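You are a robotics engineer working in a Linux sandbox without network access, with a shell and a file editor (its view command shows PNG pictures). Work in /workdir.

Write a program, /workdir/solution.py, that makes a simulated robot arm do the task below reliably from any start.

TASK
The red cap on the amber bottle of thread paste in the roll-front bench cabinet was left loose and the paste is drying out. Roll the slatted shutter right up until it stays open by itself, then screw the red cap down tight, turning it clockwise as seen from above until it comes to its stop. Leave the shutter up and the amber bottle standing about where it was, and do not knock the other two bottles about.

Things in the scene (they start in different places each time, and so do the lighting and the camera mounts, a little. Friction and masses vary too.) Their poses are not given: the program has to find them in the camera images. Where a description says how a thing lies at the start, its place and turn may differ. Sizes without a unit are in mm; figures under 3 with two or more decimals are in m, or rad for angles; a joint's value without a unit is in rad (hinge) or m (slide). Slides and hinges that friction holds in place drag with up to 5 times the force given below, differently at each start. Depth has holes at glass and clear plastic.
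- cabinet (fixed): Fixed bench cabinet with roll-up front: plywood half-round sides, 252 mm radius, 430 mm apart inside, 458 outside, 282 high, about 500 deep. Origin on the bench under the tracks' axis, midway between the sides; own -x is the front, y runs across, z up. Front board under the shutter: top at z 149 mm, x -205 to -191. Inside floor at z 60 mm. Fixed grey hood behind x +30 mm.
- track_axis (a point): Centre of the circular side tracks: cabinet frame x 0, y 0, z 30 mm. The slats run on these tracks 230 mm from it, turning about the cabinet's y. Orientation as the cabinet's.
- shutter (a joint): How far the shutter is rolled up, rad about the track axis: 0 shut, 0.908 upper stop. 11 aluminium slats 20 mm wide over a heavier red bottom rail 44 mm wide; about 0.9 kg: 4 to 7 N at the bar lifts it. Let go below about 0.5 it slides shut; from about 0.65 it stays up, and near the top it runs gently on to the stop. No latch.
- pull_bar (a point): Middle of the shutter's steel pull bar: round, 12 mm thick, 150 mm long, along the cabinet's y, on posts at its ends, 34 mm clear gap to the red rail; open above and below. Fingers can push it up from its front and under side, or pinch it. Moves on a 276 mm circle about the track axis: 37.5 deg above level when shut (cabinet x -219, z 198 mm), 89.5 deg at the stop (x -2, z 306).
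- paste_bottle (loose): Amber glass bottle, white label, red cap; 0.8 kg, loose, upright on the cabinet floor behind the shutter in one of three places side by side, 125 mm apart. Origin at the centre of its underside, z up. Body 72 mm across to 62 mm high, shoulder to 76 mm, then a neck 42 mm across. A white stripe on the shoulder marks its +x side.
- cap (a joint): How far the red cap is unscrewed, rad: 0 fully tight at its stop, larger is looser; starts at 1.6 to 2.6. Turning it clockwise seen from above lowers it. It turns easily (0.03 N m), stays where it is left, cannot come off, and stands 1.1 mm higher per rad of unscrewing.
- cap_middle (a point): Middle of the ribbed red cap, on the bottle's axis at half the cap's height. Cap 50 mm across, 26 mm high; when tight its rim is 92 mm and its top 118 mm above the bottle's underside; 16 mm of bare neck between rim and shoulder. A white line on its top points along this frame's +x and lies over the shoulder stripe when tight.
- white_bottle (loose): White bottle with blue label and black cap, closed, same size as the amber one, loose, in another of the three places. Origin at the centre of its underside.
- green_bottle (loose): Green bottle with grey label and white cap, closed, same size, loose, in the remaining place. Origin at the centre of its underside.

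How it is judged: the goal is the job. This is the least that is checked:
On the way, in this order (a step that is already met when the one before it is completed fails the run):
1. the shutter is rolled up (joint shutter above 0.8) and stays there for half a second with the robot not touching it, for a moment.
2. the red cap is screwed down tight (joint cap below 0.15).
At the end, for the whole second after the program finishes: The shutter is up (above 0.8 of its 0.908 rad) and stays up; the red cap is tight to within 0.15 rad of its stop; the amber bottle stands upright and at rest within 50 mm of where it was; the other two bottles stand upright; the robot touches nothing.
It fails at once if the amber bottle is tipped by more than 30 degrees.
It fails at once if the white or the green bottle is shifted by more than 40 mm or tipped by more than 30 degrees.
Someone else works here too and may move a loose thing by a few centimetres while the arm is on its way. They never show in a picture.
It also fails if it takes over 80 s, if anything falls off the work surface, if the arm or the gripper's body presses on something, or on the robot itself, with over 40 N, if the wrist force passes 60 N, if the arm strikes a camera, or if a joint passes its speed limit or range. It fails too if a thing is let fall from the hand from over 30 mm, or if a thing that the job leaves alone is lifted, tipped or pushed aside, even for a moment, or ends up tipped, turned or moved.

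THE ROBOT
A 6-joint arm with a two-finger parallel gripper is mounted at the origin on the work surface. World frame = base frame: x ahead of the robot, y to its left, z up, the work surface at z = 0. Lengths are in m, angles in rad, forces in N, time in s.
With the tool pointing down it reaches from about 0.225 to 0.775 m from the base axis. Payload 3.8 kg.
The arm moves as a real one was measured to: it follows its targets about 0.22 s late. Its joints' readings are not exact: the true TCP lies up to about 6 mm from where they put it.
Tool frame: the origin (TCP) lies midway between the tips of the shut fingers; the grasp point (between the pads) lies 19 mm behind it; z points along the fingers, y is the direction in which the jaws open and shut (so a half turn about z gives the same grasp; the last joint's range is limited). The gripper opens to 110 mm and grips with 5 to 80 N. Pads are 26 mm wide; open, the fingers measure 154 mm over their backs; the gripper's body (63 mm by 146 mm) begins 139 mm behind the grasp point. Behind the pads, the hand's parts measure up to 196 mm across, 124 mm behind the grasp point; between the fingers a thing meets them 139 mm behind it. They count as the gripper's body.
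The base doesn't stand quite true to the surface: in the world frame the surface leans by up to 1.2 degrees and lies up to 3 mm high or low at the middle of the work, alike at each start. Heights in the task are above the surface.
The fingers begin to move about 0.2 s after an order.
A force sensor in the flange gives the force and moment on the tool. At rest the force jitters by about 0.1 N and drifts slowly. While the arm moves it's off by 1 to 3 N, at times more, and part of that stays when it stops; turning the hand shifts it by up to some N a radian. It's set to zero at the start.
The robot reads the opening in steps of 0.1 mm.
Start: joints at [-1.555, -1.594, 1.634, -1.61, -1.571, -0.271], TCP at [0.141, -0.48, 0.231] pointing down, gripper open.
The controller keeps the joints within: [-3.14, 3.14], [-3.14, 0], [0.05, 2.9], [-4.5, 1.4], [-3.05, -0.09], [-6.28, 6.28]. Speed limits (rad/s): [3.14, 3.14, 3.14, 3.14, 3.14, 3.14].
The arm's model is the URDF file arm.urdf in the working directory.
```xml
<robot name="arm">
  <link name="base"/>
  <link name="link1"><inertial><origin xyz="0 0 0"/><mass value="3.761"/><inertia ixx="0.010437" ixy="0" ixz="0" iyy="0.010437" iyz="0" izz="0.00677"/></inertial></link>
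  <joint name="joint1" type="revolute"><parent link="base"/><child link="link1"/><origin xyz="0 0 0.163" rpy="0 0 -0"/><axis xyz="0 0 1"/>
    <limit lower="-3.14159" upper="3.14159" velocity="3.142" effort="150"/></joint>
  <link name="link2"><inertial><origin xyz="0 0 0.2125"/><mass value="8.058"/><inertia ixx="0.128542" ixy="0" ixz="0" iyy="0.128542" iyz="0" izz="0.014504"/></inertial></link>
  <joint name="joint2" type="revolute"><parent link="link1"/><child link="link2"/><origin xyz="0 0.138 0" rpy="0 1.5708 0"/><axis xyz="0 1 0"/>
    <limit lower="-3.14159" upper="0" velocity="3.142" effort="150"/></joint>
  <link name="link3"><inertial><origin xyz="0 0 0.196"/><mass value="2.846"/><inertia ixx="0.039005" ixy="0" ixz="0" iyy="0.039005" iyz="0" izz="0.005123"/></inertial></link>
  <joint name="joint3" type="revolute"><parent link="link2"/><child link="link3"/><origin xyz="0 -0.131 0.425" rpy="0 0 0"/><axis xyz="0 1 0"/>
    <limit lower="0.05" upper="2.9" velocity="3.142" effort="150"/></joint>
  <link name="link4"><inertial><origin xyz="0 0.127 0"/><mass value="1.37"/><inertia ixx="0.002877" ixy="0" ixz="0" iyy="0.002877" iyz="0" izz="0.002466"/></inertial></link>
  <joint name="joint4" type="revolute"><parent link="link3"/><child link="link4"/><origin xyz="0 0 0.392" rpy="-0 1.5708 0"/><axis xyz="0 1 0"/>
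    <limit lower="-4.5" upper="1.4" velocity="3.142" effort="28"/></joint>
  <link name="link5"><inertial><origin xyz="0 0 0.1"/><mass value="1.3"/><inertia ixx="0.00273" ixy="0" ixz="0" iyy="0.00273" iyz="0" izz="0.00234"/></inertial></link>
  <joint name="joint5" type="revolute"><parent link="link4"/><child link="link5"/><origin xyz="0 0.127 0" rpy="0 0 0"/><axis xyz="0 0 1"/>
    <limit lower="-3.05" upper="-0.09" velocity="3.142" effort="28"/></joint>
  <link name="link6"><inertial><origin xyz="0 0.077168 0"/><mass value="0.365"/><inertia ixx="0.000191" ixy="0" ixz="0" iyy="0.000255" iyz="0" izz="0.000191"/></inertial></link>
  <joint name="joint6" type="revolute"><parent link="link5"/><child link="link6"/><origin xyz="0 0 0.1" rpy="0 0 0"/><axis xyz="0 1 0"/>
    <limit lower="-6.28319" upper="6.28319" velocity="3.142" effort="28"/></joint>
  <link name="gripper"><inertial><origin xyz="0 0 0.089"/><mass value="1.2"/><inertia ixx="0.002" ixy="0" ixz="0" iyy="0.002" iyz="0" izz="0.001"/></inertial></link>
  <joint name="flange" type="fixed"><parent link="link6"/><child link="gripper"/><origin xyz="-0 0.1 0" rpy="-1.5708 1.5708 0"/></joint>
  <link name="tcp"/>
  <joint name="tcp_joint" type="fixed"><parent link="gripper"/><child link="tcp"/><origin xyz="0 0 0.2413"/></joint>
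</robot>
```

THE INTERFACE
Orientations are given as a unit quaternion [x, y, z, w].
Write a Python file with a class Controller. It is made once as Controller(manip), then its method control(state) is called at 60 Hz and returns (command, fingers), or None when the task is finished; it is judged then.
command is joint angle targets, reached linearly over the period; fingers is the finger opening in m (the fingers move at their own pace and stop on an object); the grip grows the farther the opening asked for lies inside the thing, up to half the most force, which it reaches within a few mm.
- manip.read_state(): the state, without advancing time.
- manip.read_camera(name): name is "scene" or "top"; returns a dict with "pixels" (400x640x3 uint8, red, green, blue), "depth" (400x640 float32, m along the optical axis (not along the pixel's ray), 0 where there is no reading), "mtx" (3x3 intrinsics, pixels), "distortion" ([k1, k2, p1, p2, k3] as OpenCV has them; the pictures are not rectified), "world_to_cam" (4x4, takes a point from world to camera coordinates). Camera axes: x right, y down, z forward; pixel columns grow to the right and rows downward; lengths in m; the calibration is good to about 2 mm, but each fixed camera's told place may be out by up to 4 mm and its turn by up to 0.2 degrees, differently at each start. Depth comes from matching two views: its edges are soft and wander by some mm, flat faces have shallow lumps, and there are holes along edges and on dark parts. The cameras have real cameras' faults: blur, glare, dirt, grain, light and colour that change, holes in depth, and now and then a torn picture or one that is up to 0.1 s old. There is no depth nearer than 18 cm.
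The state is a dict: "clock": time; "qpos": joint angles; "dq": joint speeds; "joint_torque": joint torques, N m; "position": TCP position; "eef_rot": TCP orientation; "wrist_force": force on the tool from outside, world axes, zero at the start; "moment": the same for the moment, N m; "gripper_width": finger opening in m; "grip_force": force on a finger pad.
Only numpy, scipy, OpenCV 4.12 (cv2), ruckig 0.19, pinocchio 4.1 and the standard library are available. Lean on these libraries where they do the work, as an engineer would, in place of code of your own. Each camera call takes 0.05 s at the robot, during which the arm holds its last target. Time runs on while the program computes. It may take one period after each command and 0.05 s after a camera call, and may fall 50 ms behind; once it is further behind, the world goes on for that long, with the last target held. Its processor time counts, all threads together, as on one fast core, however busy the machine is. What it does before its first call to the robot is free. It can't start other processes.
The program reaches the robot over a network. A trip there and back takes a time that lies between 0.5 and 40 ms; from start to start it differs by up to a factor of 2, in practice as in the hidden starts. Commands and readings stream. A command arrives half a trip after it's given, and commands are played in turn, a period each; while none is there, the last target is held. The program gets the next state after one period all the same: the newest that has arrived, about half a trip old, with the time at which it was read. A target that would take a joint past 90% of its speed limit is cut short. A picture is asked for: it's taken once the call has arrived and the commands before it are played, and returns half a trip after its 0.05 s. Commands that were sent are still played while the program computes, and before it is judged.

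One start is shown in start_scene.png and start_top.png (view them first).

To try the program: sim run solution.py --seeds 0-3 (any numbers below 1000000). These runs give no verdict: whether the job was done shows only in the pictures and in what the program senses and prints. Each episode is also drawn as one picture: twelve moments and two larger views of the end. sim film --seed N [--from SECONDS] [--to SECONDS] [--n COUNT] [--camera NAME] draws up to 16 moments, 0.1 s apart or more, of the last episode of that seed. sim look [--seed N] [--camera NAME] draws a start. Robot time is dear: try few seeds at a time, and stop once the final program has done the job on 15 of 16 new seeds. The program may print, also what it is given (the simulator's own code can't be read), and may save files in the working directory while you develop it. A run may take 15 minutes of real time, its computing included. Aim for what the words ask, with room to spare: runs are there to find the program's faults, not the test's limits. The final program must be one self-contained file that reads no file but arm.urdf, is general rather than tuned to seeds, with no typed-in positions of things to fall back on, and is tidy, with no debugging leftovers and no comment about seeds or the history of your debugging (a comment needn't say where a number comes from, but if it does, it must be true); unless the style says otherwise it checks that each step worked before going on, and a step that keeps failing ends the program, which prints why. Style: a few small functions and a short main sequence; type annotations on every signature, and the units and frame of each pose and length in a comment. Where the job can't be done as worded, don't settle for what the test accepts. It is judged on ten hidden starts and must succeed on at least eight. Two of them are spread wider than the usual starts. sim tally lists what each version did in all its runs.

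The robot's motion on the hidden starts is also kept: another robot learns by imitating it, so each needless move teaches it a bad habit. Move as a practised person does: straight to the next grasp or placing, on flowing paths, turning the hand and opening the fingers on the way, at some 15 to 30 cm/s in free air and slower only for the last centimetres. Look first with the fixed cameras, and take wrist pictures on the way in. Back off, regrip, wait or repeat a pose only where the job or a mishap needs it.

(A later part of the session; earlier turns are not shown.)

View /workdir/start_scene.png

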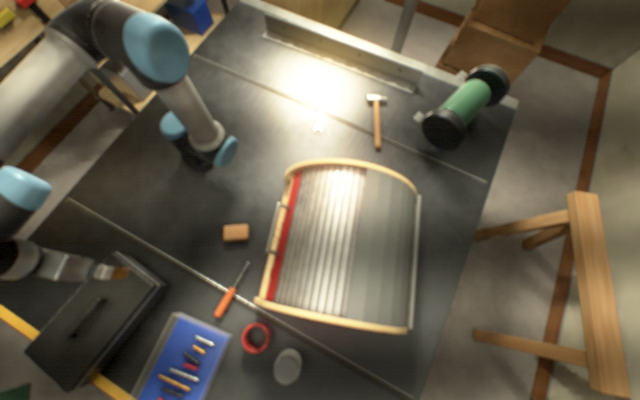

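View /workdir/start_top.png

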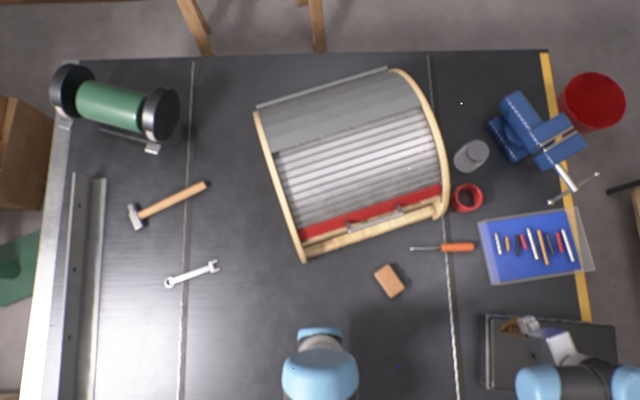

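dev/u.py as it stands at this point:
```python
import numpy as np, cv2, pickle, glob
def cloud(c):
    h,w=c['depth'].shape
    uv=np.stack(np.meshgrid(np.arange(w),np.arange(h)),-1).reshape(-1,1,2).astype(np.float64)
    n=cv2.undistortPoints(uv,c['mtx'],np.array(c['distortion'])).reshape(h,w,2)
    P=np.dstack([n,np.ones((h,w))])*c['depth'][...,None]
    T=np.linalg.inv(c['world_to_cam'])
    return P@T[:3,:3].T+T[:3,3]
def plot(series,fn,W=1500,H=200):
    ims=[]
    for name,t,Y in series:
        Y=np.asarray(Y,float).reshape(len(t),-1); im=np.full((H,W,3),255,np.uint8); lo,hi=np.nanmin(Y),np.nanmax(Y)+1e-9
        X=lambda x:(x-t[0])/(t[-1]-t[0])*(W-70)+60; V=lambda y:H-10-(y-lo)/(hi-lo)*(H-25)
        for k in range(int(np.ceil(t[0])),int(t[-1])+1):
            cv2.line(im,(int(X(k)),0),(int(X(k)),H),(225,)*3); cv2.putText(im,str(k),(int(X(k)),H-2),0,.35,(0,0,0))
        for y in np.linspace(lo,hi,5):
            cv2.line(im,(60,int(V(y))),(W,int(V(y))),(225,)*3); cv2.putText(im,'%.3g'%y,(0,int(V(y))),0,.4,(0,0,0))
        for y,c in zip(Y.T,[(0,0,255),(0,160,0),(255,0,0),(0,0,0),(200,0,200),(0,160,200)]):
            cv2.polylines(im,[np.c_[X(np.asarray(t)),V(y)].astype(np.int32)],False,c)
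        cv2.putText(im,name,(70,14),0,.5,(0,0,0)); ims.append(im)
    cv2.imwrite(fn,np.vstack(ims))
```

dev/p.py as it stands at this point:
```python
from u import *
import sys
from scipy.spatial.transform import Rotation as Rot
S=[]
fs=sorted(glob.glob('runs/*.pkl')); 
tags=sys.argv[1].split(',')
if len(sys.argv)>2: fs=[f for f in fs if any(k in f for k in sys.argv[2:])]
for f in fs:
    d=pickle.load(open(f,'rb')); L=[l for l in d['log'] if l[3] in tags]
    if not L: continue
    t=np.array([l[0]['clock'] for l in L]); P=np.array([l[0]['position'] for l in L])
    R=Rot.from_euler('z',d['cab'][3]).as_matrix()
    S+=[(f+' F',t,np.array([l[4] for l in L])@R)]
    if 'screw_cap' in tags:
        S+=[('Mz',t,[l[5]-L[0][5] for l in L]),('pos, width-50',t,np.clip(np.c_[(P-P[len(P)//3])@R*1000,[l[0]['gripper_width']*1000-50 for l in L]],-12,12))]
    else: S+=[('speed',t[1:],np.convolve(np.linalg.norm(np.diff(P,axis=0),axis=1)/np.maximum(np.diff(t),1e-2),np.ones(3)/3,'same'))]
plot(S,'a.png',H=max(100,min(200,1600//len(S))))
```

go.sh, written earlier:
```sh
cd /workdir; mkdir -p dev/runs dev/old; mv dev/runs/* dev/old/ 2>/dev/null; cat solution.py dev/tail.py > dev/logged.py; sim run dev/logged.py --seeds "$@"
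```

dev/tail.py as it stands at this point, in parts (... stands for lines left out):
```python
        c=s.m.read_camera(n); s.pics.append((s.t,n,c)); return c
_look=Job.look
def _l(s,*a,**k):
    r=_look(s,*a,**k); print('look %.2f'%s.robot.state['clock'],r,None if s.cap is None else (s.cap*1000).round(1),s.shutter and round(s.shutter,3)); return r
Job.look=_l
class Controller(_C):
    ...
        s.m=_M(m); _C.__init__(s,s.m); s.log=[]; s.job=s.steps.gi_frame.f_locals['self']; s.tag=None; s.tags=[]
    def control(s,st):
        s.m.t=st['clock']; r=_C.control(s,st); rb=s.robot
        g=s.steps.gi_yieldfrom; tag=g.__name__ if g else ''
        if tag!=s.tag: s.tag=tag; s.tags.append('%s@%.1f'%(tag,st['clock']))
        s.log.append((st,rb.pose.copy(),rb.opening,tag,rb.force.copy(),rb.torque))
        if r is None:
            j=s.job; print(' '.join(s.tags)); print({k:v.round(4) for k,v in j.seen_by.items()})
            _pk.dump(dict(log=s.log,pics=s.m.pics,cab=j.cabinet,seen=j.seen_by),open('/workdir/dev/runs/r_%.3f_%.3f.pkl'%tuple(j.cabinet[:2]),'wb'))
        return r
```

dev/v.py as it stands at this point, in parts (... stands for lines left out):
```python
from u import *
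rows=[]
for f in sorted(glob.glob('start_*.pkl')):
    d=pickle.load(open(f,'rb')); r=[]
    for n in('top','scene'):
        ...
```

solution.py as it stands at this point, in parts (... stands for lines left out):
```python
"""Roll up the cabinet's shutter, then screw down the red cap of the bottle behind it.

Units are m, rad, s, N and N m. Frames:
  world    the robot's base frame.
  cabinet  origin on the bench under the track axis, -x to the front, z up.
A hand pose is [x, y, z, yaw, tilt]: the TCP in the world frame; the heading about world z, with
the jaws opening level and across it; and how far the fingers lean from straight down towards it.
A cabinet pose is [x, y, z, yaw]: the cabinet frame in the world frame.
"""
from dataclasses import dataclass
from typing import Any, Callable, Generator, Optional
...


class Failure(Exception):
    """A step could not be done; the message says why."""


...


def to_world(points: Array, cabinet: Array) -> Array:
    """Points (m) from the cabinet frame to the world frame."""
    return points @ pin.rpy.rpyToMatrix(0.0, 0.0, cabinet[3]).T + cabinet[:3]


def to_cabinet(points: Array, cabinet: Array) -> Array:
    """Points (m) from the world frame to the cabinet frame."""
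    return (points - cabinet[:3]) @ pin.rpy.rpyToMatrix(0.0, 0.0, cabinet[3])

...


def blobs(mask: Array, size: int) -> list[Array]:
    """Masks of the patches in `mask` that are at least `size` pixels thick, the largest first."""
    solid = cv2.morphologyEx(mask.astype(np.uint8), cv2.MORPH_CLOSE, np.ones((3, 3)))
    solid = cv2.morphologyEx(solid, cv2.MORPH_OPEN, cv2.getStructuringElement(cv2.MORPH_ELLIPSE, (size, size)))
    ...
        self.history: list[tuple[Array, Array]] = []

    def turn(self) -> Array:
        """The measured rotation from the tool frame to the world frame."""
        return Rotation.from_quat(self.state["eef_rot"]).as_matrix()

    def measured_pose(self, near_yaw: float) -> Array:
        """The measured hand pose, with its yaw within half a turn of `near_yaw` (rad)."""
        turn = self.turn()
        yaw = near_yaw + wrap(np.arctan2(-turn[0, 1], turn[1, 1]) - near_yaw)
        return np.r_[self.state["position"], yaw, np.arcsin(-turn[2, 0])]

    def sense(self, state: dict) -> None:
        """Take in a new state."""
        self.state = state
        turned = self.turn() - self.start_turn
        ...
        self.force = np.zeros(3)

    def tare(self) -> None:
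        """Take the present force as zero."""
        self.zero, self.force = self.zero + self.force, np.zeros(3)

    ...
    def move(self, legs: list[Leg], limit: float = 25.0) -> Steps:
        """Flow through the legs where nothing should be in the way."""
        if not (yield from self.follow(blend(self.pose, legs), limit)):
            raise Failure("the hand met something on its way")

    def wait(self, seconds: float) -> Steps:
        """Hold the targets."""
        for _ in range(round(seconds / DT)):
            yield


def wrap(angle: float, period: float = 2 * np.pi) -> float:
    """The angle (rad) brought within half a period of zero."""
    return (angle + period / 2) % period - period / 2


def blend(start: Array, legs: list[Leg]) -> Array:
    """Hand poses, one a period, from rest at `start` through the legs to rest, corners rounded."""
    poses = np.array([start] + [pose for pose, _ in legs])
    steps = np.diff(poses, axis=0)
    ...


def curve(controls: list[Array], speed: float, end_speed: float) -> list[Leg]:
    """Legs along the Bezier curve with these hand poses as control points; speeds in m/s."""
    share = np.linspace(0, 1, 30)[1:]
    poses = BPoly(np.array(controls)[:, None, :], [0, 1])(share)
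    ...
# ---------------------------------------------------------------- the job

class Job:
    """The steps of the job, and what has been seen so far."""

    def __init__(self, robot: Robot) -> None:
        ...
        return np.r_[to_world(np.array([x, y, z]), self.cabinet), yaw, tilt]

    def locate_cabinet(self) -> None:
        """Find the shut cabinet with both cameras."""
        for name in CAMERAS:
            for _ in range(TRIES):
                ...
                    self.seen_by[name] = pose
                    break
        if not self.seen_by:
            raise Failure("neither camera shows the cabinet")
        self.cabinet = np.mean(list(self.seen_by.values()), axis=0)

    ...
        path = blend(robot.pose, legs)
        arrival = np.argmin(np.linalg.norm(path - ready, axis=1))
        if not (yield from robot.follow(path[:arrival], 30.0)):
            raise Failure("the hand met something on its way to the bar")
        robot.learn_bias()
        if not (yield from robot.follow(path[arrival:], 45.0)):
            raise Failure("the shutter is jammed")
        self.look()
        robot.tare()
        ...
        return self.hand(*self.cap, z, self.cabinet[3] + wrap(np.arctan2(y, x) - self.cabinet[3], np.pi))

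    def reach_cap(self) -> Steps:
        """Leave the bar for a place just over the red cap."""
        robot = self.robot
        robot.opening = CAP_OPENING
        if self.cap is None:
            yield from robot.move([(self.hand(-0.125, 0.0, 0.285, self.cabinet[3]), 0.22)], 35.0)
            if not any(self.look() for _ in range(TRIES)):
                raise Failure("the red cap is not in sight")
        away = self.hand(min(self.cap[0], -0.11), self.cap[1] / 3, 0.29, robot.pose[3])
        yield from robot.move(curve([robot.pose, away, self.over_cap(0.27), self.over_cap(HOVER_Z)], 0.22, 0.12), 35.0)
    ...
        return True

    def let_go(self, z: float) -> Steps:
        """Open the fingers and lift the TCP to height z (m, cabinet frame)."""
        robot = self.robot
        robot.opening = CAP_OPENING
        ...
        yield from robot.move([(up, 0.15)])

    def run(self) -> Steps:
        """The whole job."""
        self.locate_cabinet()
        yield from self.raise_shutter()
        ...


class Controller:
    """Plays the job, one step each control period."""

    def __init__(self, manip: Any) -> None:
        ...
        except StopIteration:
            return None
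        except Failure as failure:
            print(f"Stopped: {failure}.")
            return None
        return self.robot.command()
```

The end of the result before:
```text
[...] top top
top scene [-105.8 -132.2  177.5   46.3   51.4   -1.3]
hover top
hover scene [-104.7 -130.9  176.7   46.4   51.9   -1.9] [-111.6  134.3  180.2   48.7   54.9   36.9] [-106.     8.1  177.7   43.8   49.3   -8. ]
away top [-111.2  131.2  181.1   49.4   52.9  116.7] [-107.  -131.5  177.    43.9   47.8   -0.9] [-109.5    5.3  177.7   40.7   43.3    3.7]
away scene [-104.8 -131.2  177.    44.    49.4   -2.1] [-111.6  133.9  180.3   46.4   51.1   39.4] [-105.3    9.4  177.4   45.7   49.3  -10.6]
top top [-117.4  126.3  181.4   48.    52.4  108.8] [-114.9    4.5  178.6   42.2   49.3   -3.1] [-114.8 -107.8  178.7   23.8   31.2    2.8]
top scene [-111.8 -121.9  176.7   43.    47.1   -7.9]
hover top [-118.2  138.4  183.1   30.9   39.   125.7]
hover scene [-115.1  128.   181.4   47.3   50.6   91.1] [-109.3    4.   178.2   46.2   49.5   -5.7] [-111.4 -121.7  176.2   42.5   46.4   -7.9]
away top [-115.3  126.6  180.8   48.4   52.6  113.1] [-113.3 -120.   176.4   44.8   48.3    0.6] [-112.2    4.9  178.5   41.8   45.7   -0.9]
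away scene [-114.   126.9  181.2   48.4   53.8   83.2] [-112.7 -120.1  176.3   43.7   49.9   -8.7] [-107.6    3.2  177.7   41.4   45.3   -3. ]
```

```bash
cd /workdir; cat > solution.py <<'E'
"""Roll up the cabinet's shutter, then screw down the red cap of the bottle behind it.

Units are m, rad, s, N and N m. Frames:
  world    the robot's base frame.
  cabinet  origin on the bench under the track axis, -x to the front, z up.
A hand pose is [x, y, z, yaw, tilt]: the TCP in the world frame; the heading about world z, with
the jaws opening level and across it; and how far the fingers lean from straight down towards it.
A cabinet pose is [x, y, z, yaw]: the cabinet frame in the world frame.
"""
from typing import Any, Generator, NamedTuple, Optional

import cv2
import numpy as np
import pinocchio as pin
from scipy.interpolate import BPoly
from scipy.ndimage import uniform_filter1d
from scipy.optimize import least_squares
from scipy.spatial.transform import Rotation

Array = np.ndarray
Steps = Generator[None, None, Any]  # yields once per control period
Leg = tuple[Array, float]           # hand pose to pass through, and the speed (m/s) towards it

DT = 1 / 60
CAMERAS = ("scene", "top")
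TRIES = 3

# The cabinet and the cap: lengths in m, cabinet frame; radii about the track axis.
AXIS_Z = 0.030
SLAT_RADIUS, HOOD_RADIUS, HOOD_X = 0.234, 0.251, 0.030
BAR_RADIUS, BAR_THICKNESS = 0.276, 0.012
BAR_SHUT, SHUTTER_STOP = np.radians(37.5), 0.908  # rad: bar above level when shut; its travel
CAP_TOP_Z, CAP_WIDTH = 0.180, 0.050
THREAD = 0.0011                                   # m per rad

# The hand: lengths in m.
PAD_WIDTH, WRIST_TO_TCP = 0.026, 0.341
PUSH_OPENING, CAP_OPENING, CAP_GRIP = 0.030, 0.080, 0.042
HOVER_Z, GRASP_Z, CLEAR_Z = 0.202, 0.160, 0.260   # TCP heights, cabinet frame
PRESS = 24.0                                      # N down on the cap, so that the bottle stays put
GIVE = np.array([0.0006, 0.0006, 0.0002])         # m/s per N, world frame
STOP_TORQUE, TIGHT_TORQUE = 0.08, 0.19            # N m: jump at the stop; more than a free cap takes


class Failure(Exception):
    """A step could not be done; the message says why."""


def require(worked: bool, why: str) -> None:
    """End the job, saying why, unless the step worked."""
    if not worked:
        raise Failure(why)


# ---------------------------------------------------------------- seeing

class View(NamedTuple):
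    """Part of a picture, with a 3D point for each pixel."""
    points: Array   # H x W x 3, m; NaN where there is no depth
    redness: Array  # H x W; near 0 for grey, about 100 for red


class Cap(NamedTuple):
    """A bottle's cap as seen in one picture."""
    place: Array    # [x, y], m, cabinet frame: the middle of what is seen of its top
    redness: float
    whole: bool     # nothing hides a part of it


def to_world(points: Array, cabinet: Array) -> Array:
    """Points (m) from the cabinet frame to the world frame."""
    return points @ pin.rpy.rpyToMatrix(0.0, 0.0, cabinet[3]).T + cabinet[:3]


def to_cabinet(points: Array, cabinet: Array) -> Array:
    """Points (m) from the world frame to the cabinet frame."""
    return (points - cabinet[:3]) @ pin.rpy.rpyToMatrix(0.0, 0.0, cabinet[3])


def unproject(picture: dict, rows: slice, columns: slice) -> View:
    """The view in these rows and columns of a camera's picture, its points in the world frame."""
    v, u = np.mgrid[rows, columns]
    rays = cv2.undistortPoints(np.dstack([u, v]).reshape(-1, 1, 2).astype(np.float32),
                               picture["mtx"], np.asarray(picture["distortion"]))
    depth = picture["depth"][rows, columns]
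    points = np.dstack([rays.reshape(*u.shape, 2), np.ones(u.shape)])
    points *= np.where(depth > 0, depth, np.nan)[..., None]
    to_camera = picture["world_to_cam"]
    return View((points - to_camera[:3, 3]) @ to_camera[:3, :3],
                picture["pixels"][rows, columns] @ np.array([1.0, -2.0, 1.0]))


def cabinet_view(picture: dict, cabinet: Array) -> View:
    """The view of the cabinet's front half, its points in the cabinet frame."""
    box = np.stack(np.meshgrid([-0.21, 0.04], [-0.22, 0.22], [0.15, 0.28]), axis=-1).reshape(-1, 3)
    to_camera = picture["world_to_cam"]
    seen = (to_world(box, cabinet) @ to_camera[:3, :3].T + to_camera[:3, 3]) @ picture["mtx"].T
    pixels = np.clip(seen[:, :2] / seen[:, 2:], 0, picture["depth"].shape[::-1]).astype(int)
    (left, top), (right, bottom) = pixels.min(axis=0), pixels.max(axis=0)
    view = unproject(picture, slice(top, bottom), slice(left, right))
    return View(to_cabinet(view.points, cabinet), view.redness)


def patches_in(mask: Array, size: int) -> list[Array]:
    """Masks of the patches in `mask` that are at least `size` pixels thick, the largest first."""
    solid = cv2.morphologyEx(mask.astype(np.uint8), cv2.MORPH_CLOSE, np.ones((3, 3)))
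    disc = cv2.getStructuringElement(cv2.MORPH_ELLIPSE, (size, size))
    _, labels, stats, _ = cv2.connectedComponentsWithStats(cv2.morphologyEx(solid, cv2.MORPH_OPEN, disc))
    return [labels == 1 + i for i in np.argsort(-stats[1:, cv2.CC_STAT_AREA])]


def fit_round_top(points: Array) -> tuple[Array, float]:
    """The cabinet pose that lays shutter and hood on the points (m, world frame), and the misfit (m).

    The place along the track axis is only rough.
    """
    middle = points.mean(axis=0)

    def pose(free: Array) -> Array:
        ahead, z, yaw = free
        return np.array([middle[0] + ahead * np.cos(yaw), middle[1] + ahead * np.sin(yaw), z, yaw])

    def misfit(free: Array) -> Array:
        x, _, z = to_cabinet(points, pose(free)).T
        return np.hypot(x, z - AXIS_Z) - np.interp(x - HOOD_X, [-0.005, 0.005], [SLAT_RADIUS, HOOD_RADIUS])

    fits = [least_squares(misfit, [0.0, 0.0, yaw], loss="soft_l1", f_scale=0.003) for yaw in (-0.5, 0.5)]
    best = min(fits, key=lambda fit: fit.cost)
    return pose(best.x), float(np.median(np.abs(best.fun)))


def find_cabinet(picture: dict) -> Optional[Array]:
    """The pose of the shut cabinet; None if the picture doesn't show it well."""
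    height, width = picture["depth"].shape
    cloud = unproject(picture, slice(0, height, 2), slice(0, width, 2)).points
    high = (cloud[..., 2] > 0.18) & (cloud[..., 2] < 0.31)
    patches = patches_in(high, 17)
    if not patches:
        return None
    pose, misfit = fit_round_top(cloud[patches[0] & high][::7])
    # The sides' rims stand proud of the shutter; the origin lies midway between them.
    x, y, z = to_cabinet(cloud[high], pose).T
    rim = (np.abs(np.hypot(x, z - AXIS_Z) - HOOD_RADIUS - 0.002) < 0.009) & (x < 0.01) & (z > 0.2)
    sides = [y[rim & (np.abs(y - side) < 0.05)] for side in (-0.22, 0.22)]
    if misfit > 0.004 or min(map(len, sides)) < 10:
        return None
    right, left = map(np.median, sides)
    pose[:3] = to_world(np.array([0.0, (left + right) / 2, 0.0]), pose)
    return pose if abs(left - right - 0.44) < 0.02 else None


def find_caps(view: View) -> list[Cap]:
    """The caps in a cabinet view, found by their height and size; the reddest first."""
    x, y, z = np.moveaxis(view.points, -1, 0)
    level = (np.abs(z - CAP_TOP_Z) < 0.014) & (x > -0.19) & (x < 0.0) & (np.abs(y) < 0.208)
    caps = []
    for patch in patches_in(level, 7):
        outline = cv2.convexHull((view.points[patch & level][:, :2] / CAP_WIDTH).astype(np.float32))
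        shape = cv2.moments(outline)
        width = np.sqrt(4 * shape["m00"] / np.pi)     # in cap widths, from the area
        span = 2 * cv2.minEnclosingCircle(outline)[1]  # in cap widths
        if width > 0.4 and span < 1.35:
            place = np.array([shape["m10"], shape["m01"]]) / shape["m00"] * CAP_WIDTH
            caps.append(Cap(place, float(view.redness[patch].mean()), width > max(0.8, 0.78 * span)))
    return sorted(caps, key=lambda cap: -cap.redness)


def find_red_cap(view: View, last: Optional[Array]) -> Optional[Cap]:
    """The red cap, known by its colour or, under glare, by its last place ([x, y], m, cabinet frame)."""
    caps = find_caps(view)
    if caps and (caps[0].redness > 45 or (len(caps) == 3 and caps[0].redness > caps[1].redness + 10)):
        return caps[0]
    return next((cap for cap in caps if last is not None and np.linalg.norm(cap.place - last) < 0.055), None)


def shutter_is_up(view: View) -> bool:
    """Whether the shutter's red rail is seen at the top of its tracks in a cabinet view."""
    x, y, z = np.moveaxis(view.points, -1, 0)
    rail = (np.abs(np.hypot(x, z - AXIS_Z) - SLAT_RADIUS) < 0.012) & (np.abs(y) < 0.2) & (view.redness > 25)
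    return bool(rail.sum() > 60 and np.median(np.arctan2(z[rail] - AXIS_Z, -x[rail])) - BAR_SHUT > 0.83)


# ---------------------------------------------------------------- moving

def wrap(angle: float, period: float = 2 * np.pi) -> float:
    """The angle (rad) brought within half a period of zero."""
    return (angle + period / 2) % period - period / 2


def blend(start: Array, legs: list[Leg]) -> Array:
    """Hand poses, one a period, from rest at `start` through the legs to rest, corners rounded."""
    poses = np.array([start] + [pose for pose, _ in legs])
    steps = np.diff(poses, axis=0)
    lengths = np.maximum(np.linalg.norm(steps[:, :3], axis=1), 0.12 * np.abs(steps[:, 3]))  # m
    times = np.r_[0.0, np.cumsum(lengths / [speed for _, speed in legs] + 1e-6)]
    ticks = np.arange(-12 * DT, times[-1] + 13 * DT, DT)
    path = np.column_stack([np.interp(ticks, times, column) for column in poses.T])
    for _ in range(2):
        path = uniform_filter1d(path, 13, axis=0, mode="nearest")
    return path


def curve(controls: list[Array], speed: float, end_speed: float) -> list[Leg]:
    """Legs along the Bezier curve with these hand poses as control points; speeds in m/s."""
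    share = np.linspace(0, 1, 30)[1:]
    poses = BPoly(np.array(controls)[:, None, :], [0, 1])(share)
    return list(zip(poses, np.interp(share, [0.8, 1.0], [speed, end_speed])))


class Robot:
    """The arm's targets, its force readings, and the ways to move it."""

    def __init__(self, manip: Any) -> None:
        self.model = pin.buildModelFromUrdf("arm.urdf")
        self.data = self.model.createData()
        self.tcp = self.model.getFrameId("tcp")
        self.manip = manip
        self.state = manip.read_state()
        self.joints = np.array(self.state["qpos"])  # rad, joint targets
        self.opening = self.state["gripper_width"]  # m, finger target
        self.pose = self.measured_pose(0.0)         # hand pose target
        self.force = np.zeros(3)                    # N, world frame, smoothed
        self.torque = 0.0                           # N m about world z, smoothed
        self.zero = np.zeros(3)                     # N, world frame
        # The force sensor has an offset (N, tool frame) that turns with the hand.
        self.offset = np.zeros(3)
        self.start_rotation = self.rotation()
        self.free_readings: list[tuple[Array, Array]] = []

    def rotation(self) -> Array:
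        """The measured rotation from the tool frame to the world frame."""
        return Rotation.from_quat(self.state["eef_rot"]).as_matrix()

    def measured_pose(self, near_yaw: float) -> Array:
        """The measured hand pose, with its yaw within half a turn of `near_yaw` (rad)."""
        rotation = self.rotation()
        yaw = near_yaw + wrap(np.arctan2(-rotation[0, 1], rotation[1, 1]) - near_yaw)
        return np.r_[self.state["position"], yaw, np.arcsin(-rotation[2, 0])]

    def outside_force(self) -> Array:
        """The force reading (N, world frame) less the sensor's offset."""
        return self.state["wrist_force"] - (self.rotation() - self.start_rotation) @ self.offset

    def sense(self, state: dict) -> None:
        """Take in a new state."""
        self.state = state
        self.force += 0.4 * (self.outside_force() - self.zero - self.force)
        self.torque += 0.3 * (state["moment"][2] - self.torque)

    def tare(self) -> None:
        """Take the present force as zero."""
        self.zero, self.force = self.zero + self.force, np.zeros(3)

    def command(self) -> tuple[Array, float]:
        """Joint targets (rad) for the target pose, by Newton steps from the last, and the opening (m)."""
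        goal = pin.SE3(pin.rpy.rpyToMatrix(0.0, np.pi - self.pose[4], self.pose[3]), self.pose[:3].copy())
        for _ in range(3):
            jacobian = pin.computeFrameJacobian(self.model, self.data, self.joints, self.tcp)
            pin.framesForwardKinematics(self.model, self.data, self.joints)
            error = pin.log6(self.data.oMf[self.tcp].actInv(goal)).vector
            self.joints = self.joints + np.linalg.solve(jacobian, error)
        return self.joints, float(self.opening)

    def relax(self) -> None:
        """Stop pushing: aim for where the hand is."""
        self.pose = self.measured_pose(self.pose[3])

    def follow(self, path: Array, limit: float, along: Optional[Array] = None) -> Steps:
        """Play hand poses, one a period; stops and gives False if the force passes `limit` (N).

        With `along` (unit vector, world frame) only the force in that direction counts.
        """
        for pose in path:
            if (np.linalg.norm(self.force) if along is None else self.force @ along) > limit:
                self.relax()
                return False
            self.pose = pose.copy()
            yield
        return True

    def fly(self, path: Array) -> Steps:
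        """Play hand poses through free air, and learn the force sensor's offset on the way."""
        for tick, pose in enumerate(path):
            require(np.linalg.norm(self.force) < 35.0, "the hand met something on its way")
            if tick * DT > 0.5:  # by now it has left whatever it touched
                self.free_readings.append((self.rotation() - self.start_rotation, self.state["wrist_force"]))
            self.pose = pose.copy()
            yield
        turns, forces = zip(*self.free_readings)
        self.offset = np.linalg.lstsq(np.vstack(turns), np.concatenate(forces), rcond=0.05)[0]
        self.force = self.outside_force() - self.zero

    def comply(self, press: float, spin: float) -> Steps:
        """One period of giving way sideways, pressing down (N) and screwing clockwise (rad/s)."""
        self.pose[:3] += GIVE * (self.force - [0.0, 0.0, press]) * DT
        self.pose[2:4] -= np.array([THREAD, 1.0]) * spin * DT
        yield

    def wait(self, seconds: float) -> Steps:
        """Hold the targets."""
        for _ in range(round(seconds / DT)):
            yield


# ---------------------------------------------------------------- the job

class Job:
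    """The steps of the job, and what has been seen so far."""

    def __init__(self, robot: Robot) -> None:
        self.robot = robot
        self.seen_by: dict[str, Array] = {}  # cabinet pose as each camera has it, errors included
        self.cabinet = np.zeros(4)           # cabinet pose, the cameras' mean
        self.eye = np.zeros(3)               # m, world frame: the scene camera
        self.cap: Optional[Array] = None     # [x, y], m, cabinet frame: the red cap
        self.shutter_up = False              # as last seen
        self.turned = 0.0                    # rad that the cap has been turned

    def locate_cabinet(self) -> None:
        """Find the shut cabinet with both cameras."""
        for name in CAMERAS:
            for _ in range(TRIES):
                picture = self.robot.manip.read_camera(name)
                if name == "scene":
                    self.eye = np.linalg.inv(picture["world_to_cam"])[:3, 3]
                if (pose := find_cabinet(picture)) is not None:
                    self.seen_by[name] = pose
                    break
        require(bool(self.seen_by), "neither camera shows the cabinet")
        self.cabinet = np.mean(list(self.seen_by.values()), axis=0)

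    def look(self, tries: int = TRIES) -> bool:
        """Update what is known of the shutter and the red cap; True if all of the cap was in sight."""
        self.shutter_up = False
        for name in CAMERAS * tries:
            view = cabinet_view(self.robot.manip.read_camera(name), self.seen_by.get(name, self.cabinet))
            self.shutter_up |= shutter_is_up(view)
            cap = find_red_cap(view, self.cap)
            if cap is not None and (cap.whole or self.cap is None):
                self.cap = cap.place
                if cap.whole:
                    return True
        return False

    def check_shutter(self) -> None:
        """Make sure by sight that the shutter stays up."""
        for _ in range(TRIES):
            if not self.shutter_up:
                self.look(1)
        require(self.shutter_up, "the shutter is not seen to stay up")

    def hand(self, x: float, y: float, z: float, yaw: float, tilt: float = 0.0) -> Array:
        """The hand pose with its TCP at x, y, z (m, cabinet frame); yaw (rad) is in the world frame."""
        return np.r_[to_world(np.array([x, y, z]), self.cabinet), yaw, tilt]

    def at_bar(self, angle: float) -> Array:
        """The hand pose whose fingers' edges touch the bar's front at this shutter angle (rad)."""
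        reach = np.linalg.norm(to_world(np.array([-0.25, 0.0, 0.0]), self.cabinet)[:2])  # m from the base
        most = np.arcsin(np.clip((reach - 0.23) / WRIST_TO_TCP, 0.2, 0.5))  # keeps the wrist off the base
        tilt = np.interp(angle, [0.0, 0.8], [most, 0.0])
        # The fingers slide up past the bar as they go, so that friction helps to lift it.
        overlap = np.interp(angle, [0.0, 0.8], [0.030, 0.016])  # m of finger beyond the bar
        along, ahead = np.array([np.sin(tilt), -np.cos(tilt)]), np.array([np.cos(tilt), np.sin(tilt)])
        bar = BAR_RADIUS * np.array([-np.cos(BAR_SHUT + angle), np.sin(BAR_SHUT + angle)])
        x, z = bar + overlap * along - (PAD_WIDTH + BAR_THICKNESS) / 2 * ahead
        return self.hand(x, 0.0, z + AXIS_Z, self.cabinet[3], tilt)

    def over_cap(self, z: float) -> Array:
        """The hand pose on the cap's axis at height z (m, cabinet frame).

        It is turned so that the scene camera looks between the fingers.
        """
        x, y, _ = self.eye - to_world(np.r_[self.cap, z], self.cabinet)
        return self.hand(*self.cap, z, self.cabinet[3] + wrap(np.arctan2(y, x) - self.cabinet[3], np.pi))

    def raise_shutter(self) -> Steps:
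        """Swing over to the pull bar and push it up its arc; True if the upper stop was felt."""
        robot = self.robot
        robot.opening = PUSH_OPENING
        front = -np.array([np.cos(self.cabinet[3]), np.sin(self.cabinet[3]), 0.0])  # world frame
        ready = self.at_bar(0.0) + np.r_[0.016 * front[:2], -0.008, 0.0, 0.0]
        above = ready + np.r_[0.07 * front[:2], 0.19, 0.0, 0.0]
        swing = (2 * robot.pose + above) / 3  # round the base, and higher than the cabinet
        swing[:2] *= np.linalg.norm(robot.pose[:2]) / np.linalg.norm(swing[:2])
        swing[2], swing[4] = above[2], 0.0
        push = [(self.at_bar(angle), np.interp(angle, [0.02, 0.15], [0.05, 0.14]))
                for angle in np.linspace(0.0, SHUTTER_STOP - 0.04, 30)]
        path = blend(robot.pose, curve([robot.pose, swing, above, ready], 0.28, 0.14) + push)
        arrival = np.argmin(np.linalg.norm(path - ready, axis=1))
        yield from robot.fly(path[:arrival])
        require((yield from robot.follow(path[arrival:], 45.0)), "the shutter is jammed")
        self.look(1)
        robot.tare()
        last_bit = np.linspace(robot.pose, self.at_bar(SHUTTER_STOP + 0.07), 100)
        return not (yield from robot.follow(last_bit, 5.0, front))

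    def reach_cap(self) -> Steps:
        """Leave the bar for a place just over the red cap."""
        robot = self.robot
        robot.opening = CAP_OPENING
        if self.cap is None:  # the arm hid it: draw back until the scene camera sees the whole row
            yield from robot.fly(blend(robot.pose, [(self.hand(-0.14, 0.0, 0.29, self.cabinet[3]), 0.24)]))
            yield from robot.wait(0.1)
            self.look()
            require(self.cap is not None, "the red cap is not in sight")
        away = self.hand(min(self.cap[0], -0.11), self.cap[1] / 3, 0.29, robot.pose[3])
        legs = curve([robot.pose, away, self.over_cap(0.27), self.over_cap(HOVER_Z)], 0.22, 0.12)
        yield from robot.fly(blend(robot.pose, legs))

    def aim_at_cap(self) -> Steps:
        """Look from just over the cap, and go after it if it has moved; True once the hand is over it."""
        robot = self.robot
        for _ in range(TRIES):
            if not self.look():
                return False
            if np.linalg.norm(self.over_cap(HOVER_Z)[:2] - robot.pose[:2]) < 0.008:
                return True
            yield from robot.fly(blend(robot.pose, [(self.over_cap(HOVER_Z), 0.15)]))
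        return False

    def grasp_cap(self) -> Steps:
        """Go down round the cap, gently past its top edge, and grip it; True if it is in the hand."""
        robot = self.robot
        robot.tare()
        legs = [(self.over_cap(CAP_TOP_Z + 0.008), 0.08), (self.over_cap(CAP_TOP_Z - 0.006), 0.03),
                (self.over_cap(GRASP_Z), 0.07)]
        if not (yield from robot.follow(blend(robot.pose, legs), 6.0)):
            return False
        robot.tare()
        for tick in range(60):
            robot.opening = np.interp(tick, [0, 8, 36], [CAP_OPENING, 0.066, CAP_GRIP])
            yield from robot.comply(0.0, 0.0)
        return abs(robot.state["gripper_width"] - CAP_WIDTH) < 0.006 and robot.state["grip_force"] > 15.0

    def screw_cap(self) -> Steps:
        """Press on the gripped cap and turn it clockwise; True once it has come to its stop.

        The torque reading drifts as the hand turns, so the stop is told by a jump that lasts.
        """
        robot = self.robot
        for _ in range(30):
            yield from robot.comply(PRESS, 0.0)
        start_yaw, lowest = robot.pose[3], robot.pose[2] - 0.016
        torques, stopped = [robot.torque] * 24, False
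        while not stopped and start_yaw - robot.pose[3] < 3.4 and robot.pose[2] > lowest:
            turn = start_yaw - robot.pose[3]
            spin = np.interp(turn, [0.0, 0.15, 1.3, 1.6], [0.3, 1.2, 1.2, 0.6])
            yield from robot.comply(PRESS, spin)
            self.turned += spin * DT
            torques.append(robot.torque)
            before, jump = torques[-24], STOP_TORQUE if turn > 1.0 else TIGHT_TORQUE
            if self.turned > 1.4 and robot.torque - before > jump:
                for _ in range(12):
                    yield from robot.comply(PRESS, 0.0)
                stopped = robot.torque - before > jump
        return stopped

    def let_go(self, z: float) -> Steps:
        """Open the fingers and lift the TCP to height z (m, cabinet frame)."""
        robot = self.robot
        robot.relax()
        robot.opening = CAP_OPENING
        yield from robot.wait(0.15)
        up = robot.pose.copy()
        up[2] = self.cabinet[2] + z
        yield from robot.follow(blend(robot.pose, [(up, 0.18)]), np.inf)

    def tighten_cap(self) -> Steps:
        """One try at the cap from just over it; True if it is tight."""
        require((yield from self.aim_at_cap()), "the red cap can't be made out under the hand")
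        self.check_shutter()
        return (yield from self.grasp_cap()) and (yield from self.screw_cap())

    def run(self) -> Steps:
        """The whole job."""
        self.locate_cabinet()
        require((yield from self.raise_shutter()), "the shutter's upper stop was not felt")
        yield from self.reach_cap()
        for _ in range(TRIES):
            if (yield from self.tighten_cap()):
                break
            yield from self.let_go(HOVER_Z)
            yield from self.robot.fly(blend(self.robot.pose, [(self.over_cap(HOVER_Z), 0.18)]))
        else:
            raise Failure("the cap could not be gripped and turned to its stop")
        yield from self.let_go(CLEAR_Z)
        self.look(1)
        self.check_shutter()


class Controller:
    """Plays the job, one step each control period."""

    def __init__(self, manip: Any) -> None:
        self.robot = Robot(manip)
        self.steps = Job(self.robot).run()

    def control(self, state: dict) -> Optional[tuple[Array, float]]:
        self.robot.sense(state)
        try:
            next(self.steps)
        except StopIteration:
            return None
        except Failure as failure:
            print(f"Stopped: {failure}.")
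            return None
        return self.robot.command()
E
python3 - <<'E'
s=open('dev/tail.py').read()
s=s.replace("s.shutter and round(s.shutter,3))","s.shutter_up)")
s=s.replace("g=s.steps.gi_yieldfrom; tag","g=s.steps.gi_yieldfrom\n        if g and g.__name__=='tighten_cap': g=g.gi_yieldfrom\n        tag")
s=s.replace("print({k:v.round(4) for k,v in j.seen_by.items()})","print('turned %.2f'%j.turned,{k:v.round(3).tolist() for k,v in j.seen_by.items()})")
open('dev/tail.py','w').write(s)
E
cd dev; python3 - <<'E'
from u import *
import sys,time; sys.path.insert(0,'..'); from solution import *
np.set_printoptions(precision=4,suppress=True)
for f in sorted(glob.glob('start_*.pkl')):
    d=pickle.load(open(f,'rb'))
    for n in CAMERAS:
        t=time.time();p=[find_cabinet(c) for c in d[n]];t=time.time()-t
        # same data with the world turned, to try wider yaws
        e=[]
        for yaw in(-1.0,-.8,.6,.9):
            c=dict(d[n][0]); T=np.eye(4); T[:3,:3]=Rotation.from_euler('z',p[0][3]-yaw).as_matrix(); c['world_to_cam']=c['world_to_cam']@T
            q=find_cabinet(c); e.append(None if q is None else round(q[3]-yaw,3).item())
        print(n,*p,round(t/3,3),e)
E
bash go.sh 3-8;  python3 p.py grasp_cap,screw_cap,let_go
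```

View /workdir/dev/a.png

```text
scene [ 0.6665 -0.0301 -0.0038 -0.166 ] [ 0.6658 -0.03   -0.0036 -0.1669] [ 0.6662 -0.0302 -0.0036 -0.1692] 0.045 [-0.0, -0.0, -0.0, 0.0]
top [ 0.6675 -0.0316  0.0002 -0.1684] [ 0.6672 -0.032   0.0002 -0.1714] [ 0.6672 -0.0309  0.0006 -0.1675] 0.029 [-0.0, -0.0, -0.0, 0.0]
scene [ 0.6286  0.0402 -0.0023 -0.4614] [ 0.6285  0.0399 -0.0021 -0.4616] [ 0.6286  0.04   -0.0021 -0.4633] 0.03 [-0.0, -0.0, 0.0, 0.0]
top [ 0.636   0.0421 -0.0011 -0.464 ] [ 0.6369  0.0432 -0.0009 -0.456 ] [ 0.6362  0.0428 -0.0008 -0.4612] 0.027 [-0.0, 0.0, 0.0, -0.0]
scene [ 0.6165  0.153  -0.0002  0.107 ] [ 0.6165  0.1537 -0.0003  0.1098] [ 0.6166  0.1531 -0.0003  0.1085] 0.027 [-0.0, 0.0, 0.0, 0.0]
top [ 0.6119  0.1662 -0.0013  0.1116] [ 0.6116  0.1664 -0.0012  0.1135] [ 0.6122  0.166  -0.0011  0.11  ] 0.026 [0.0, -0.0, 0.0, 0.0]
scene [ 0.6502 -0.1137 -0.0058 -0.5785] [ 0.6504 -0.1136 -0.0059 -0.581 ] [ 0.6502 -0.1142 -0.0059 -0.5845] 0.027 [-0.0, -0.0, -0.0, -0.0]
top [ 0.6567 -0.1166  0.0047 -0.5791] [ 0.656  -0.1168  0.0045 -0.5811] [ 0.6564 -0.1166  0.0048 -0.5773] 0.031 [-0.0, 0.0, -0.0, 0.0]
scene [ 0.6762  0.0557 -0.0019 -0.49  ] [ 0.6762  0.0564 -0.0018 -0.4889] [ 0.6763  0.0566 -0.0017 -0.4904] 0.027 [-0.0, 0.0, -0.0, -0.0]
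top [ 0.6835  0.0576 -0.0089 -0.4959] [ 0.6843  0.0584 -0.0088 -0.4898] [ 0.6831  0.0577 -0.0088 -0.4931] 0.031 [0.001, -0.0, 0.0, 0.0]
scene [ 0.5798  0.1528  0.0002 -0.2208] [ 0.5795  0.1515  0.0001 -0.2216] [ 0.5801  0.1525 -0.0001 -0.2223] 0.027 [0.0, 0.0, -0.0, 0.0]
top [ 0.5811  0.1575 -0.0051 -0.228 ] [ 0.5822  0.1564 -0.0051 -0.2276] [ 0.5811  0.1562 -0.005  -0.2285] 0.029 [-0.0, 0.0, 0.0, 0.0]
seed 3: ran (16.03 s)
  peaks (forces smoothed over 0.04 s; joint_speed as a share of its limit): {'wrist_N': 28.06, 'joint_speed': 0.38}
  printed:
    look 5.33 True [-112.  -123.9] True
    look 7.56 True [-112.2 -124.1] True
    look 14.64 True [-112.1 -124.1] True
    raise_shutter@0.0 reach_cap@6.1 grasp_cap@7.6 screw_cap@9.9 let_go@13.5 @14.6
    turned 2.41 {'scene': [0.667, -0.03, -0.004, -0.166], 'top': [0.667, -0.032, 0.0, -0.168]}
seed 4: ran (17.06 s)
  peaks (forces smoothed over 0.04 s; joint_speed as a share of its limit): {'wrist_N': 25.95, 'joint_speed': 0.49}
  printed:
    look 5.88 True [-114.2   -2.7] True
    look 8.08 True [-110.7    0.4] True
    look 15.67 True [-110.   -1.] True
    raise_shutter@0.0 reach_cap@6.8 grasp_cap@8.1 screw_cap@10.4 let_go@14.5 @15.7
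    turned 2.70 {'scene': [0.676, 0.056, -0.002, -0.49], 'top': [0.684, 0.059, -0.009, -0.485]}
seed 5: ran (17.32 s)
  peaks (forces smoothed over 0.04 s; joint_speed as a share of its limit): {'wrist_N': 26.27, 'joint_speed': 0.61}
  printed:
    look 5.86 False None True
    look 7.71 True [-117.5  135. ] True
    look 9.10 True [-119.6  135.7] True
    look 15.93 True [-118.   132.8] True
    raise_shutter@0.0 reach_cap@6.7 grasp_cap@9.1 screw_cap@11.4 let_go@14.8 @15.9
    turned 2.26 {'scene': [0.58, 0.153, 0.0, -0.221], 'top': [0.581, 0.157, -0.005, -0.23]}
seed 6: ran (14.57 s)
  peaks (forces smoothed over 0.04 s; joint_speed as a share of its limit): {'wrist_N': 24.51, 'joint_speed': 0.62}
  printed:
    look 5.08 True [-109.5  119.5] True
    look 7.48 True [-109.1  120. ] True
    look 13.09 False [-109.1  120. ] True
    raise_shutter@0.0 reach_cap@6.0 grasp_cap@7.5 screw_cap@9.8 let_go@11.9 @13.1
    turned 1.50 {'scene': [0.675, -0.021, 0.001, 0.249], 'top': [0.671, -0.019, -0.002, 0.245]}
seed 7: ran (16.59 s)
  peaks (forces smoothed over 0.04 s; joint_speed as a share of its limit): {'wrist_N': 26.08, 'joint_speed': 0.41}
  printed:
    look 5.80 True [-115.  -123.6] True
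    look 8.11 True [-115.1 -123.3] True
    look 15.18 True [-115.8 -124.1] True
    raise_shutter@0.0 reach_cap@6.7 grasp_cap@8.1 screw_cap@10.5 let_go@14.0 @15.2
    turned 2.40 {'scene': [0.608, 0.151, 0.001, -0.096], 'top': [0.613, 0.154, -0.004, -0.1]}
seed 8: ran (15.72 s)
  peaks (forces smoothed over 0.04 s; joint_speed as a share of its limit): {'wrist_N': 26.35, 'joint_speed': 0.55}
  printed:
    look 5.64 True [-115.5    2.9] True
    look 7.66 True [-115.9    3.7] True
    look 14.27 False [-115.9    3.7] True
    raise_shutter@0.0 reach_cap@6.3 grasp_cap@7.7 screw_cap@10.0 let_go@13.1 @14.3
    turned 2.13 {'scene': [0.678, 0.079, -0.003, -0.135], 'top': [0.676, 0.082, -0.002, -0.131]}
seed 3 drawn, picture: /workdir/pics/film_18_3.png
seed 4 drawn, picture: /workdir/pics/film_18_4.png
seed 5 drawn, picture: /workdir/pics/film_18_5.png
seed 6 drawn, picture: /workdir/pics/film_18_6.png
seed 7 drawn, picture: /workdir/pics/film_18_7.png
seed 8 drawn, picture: /workdir/pics/film_18_8.png
6 run
```

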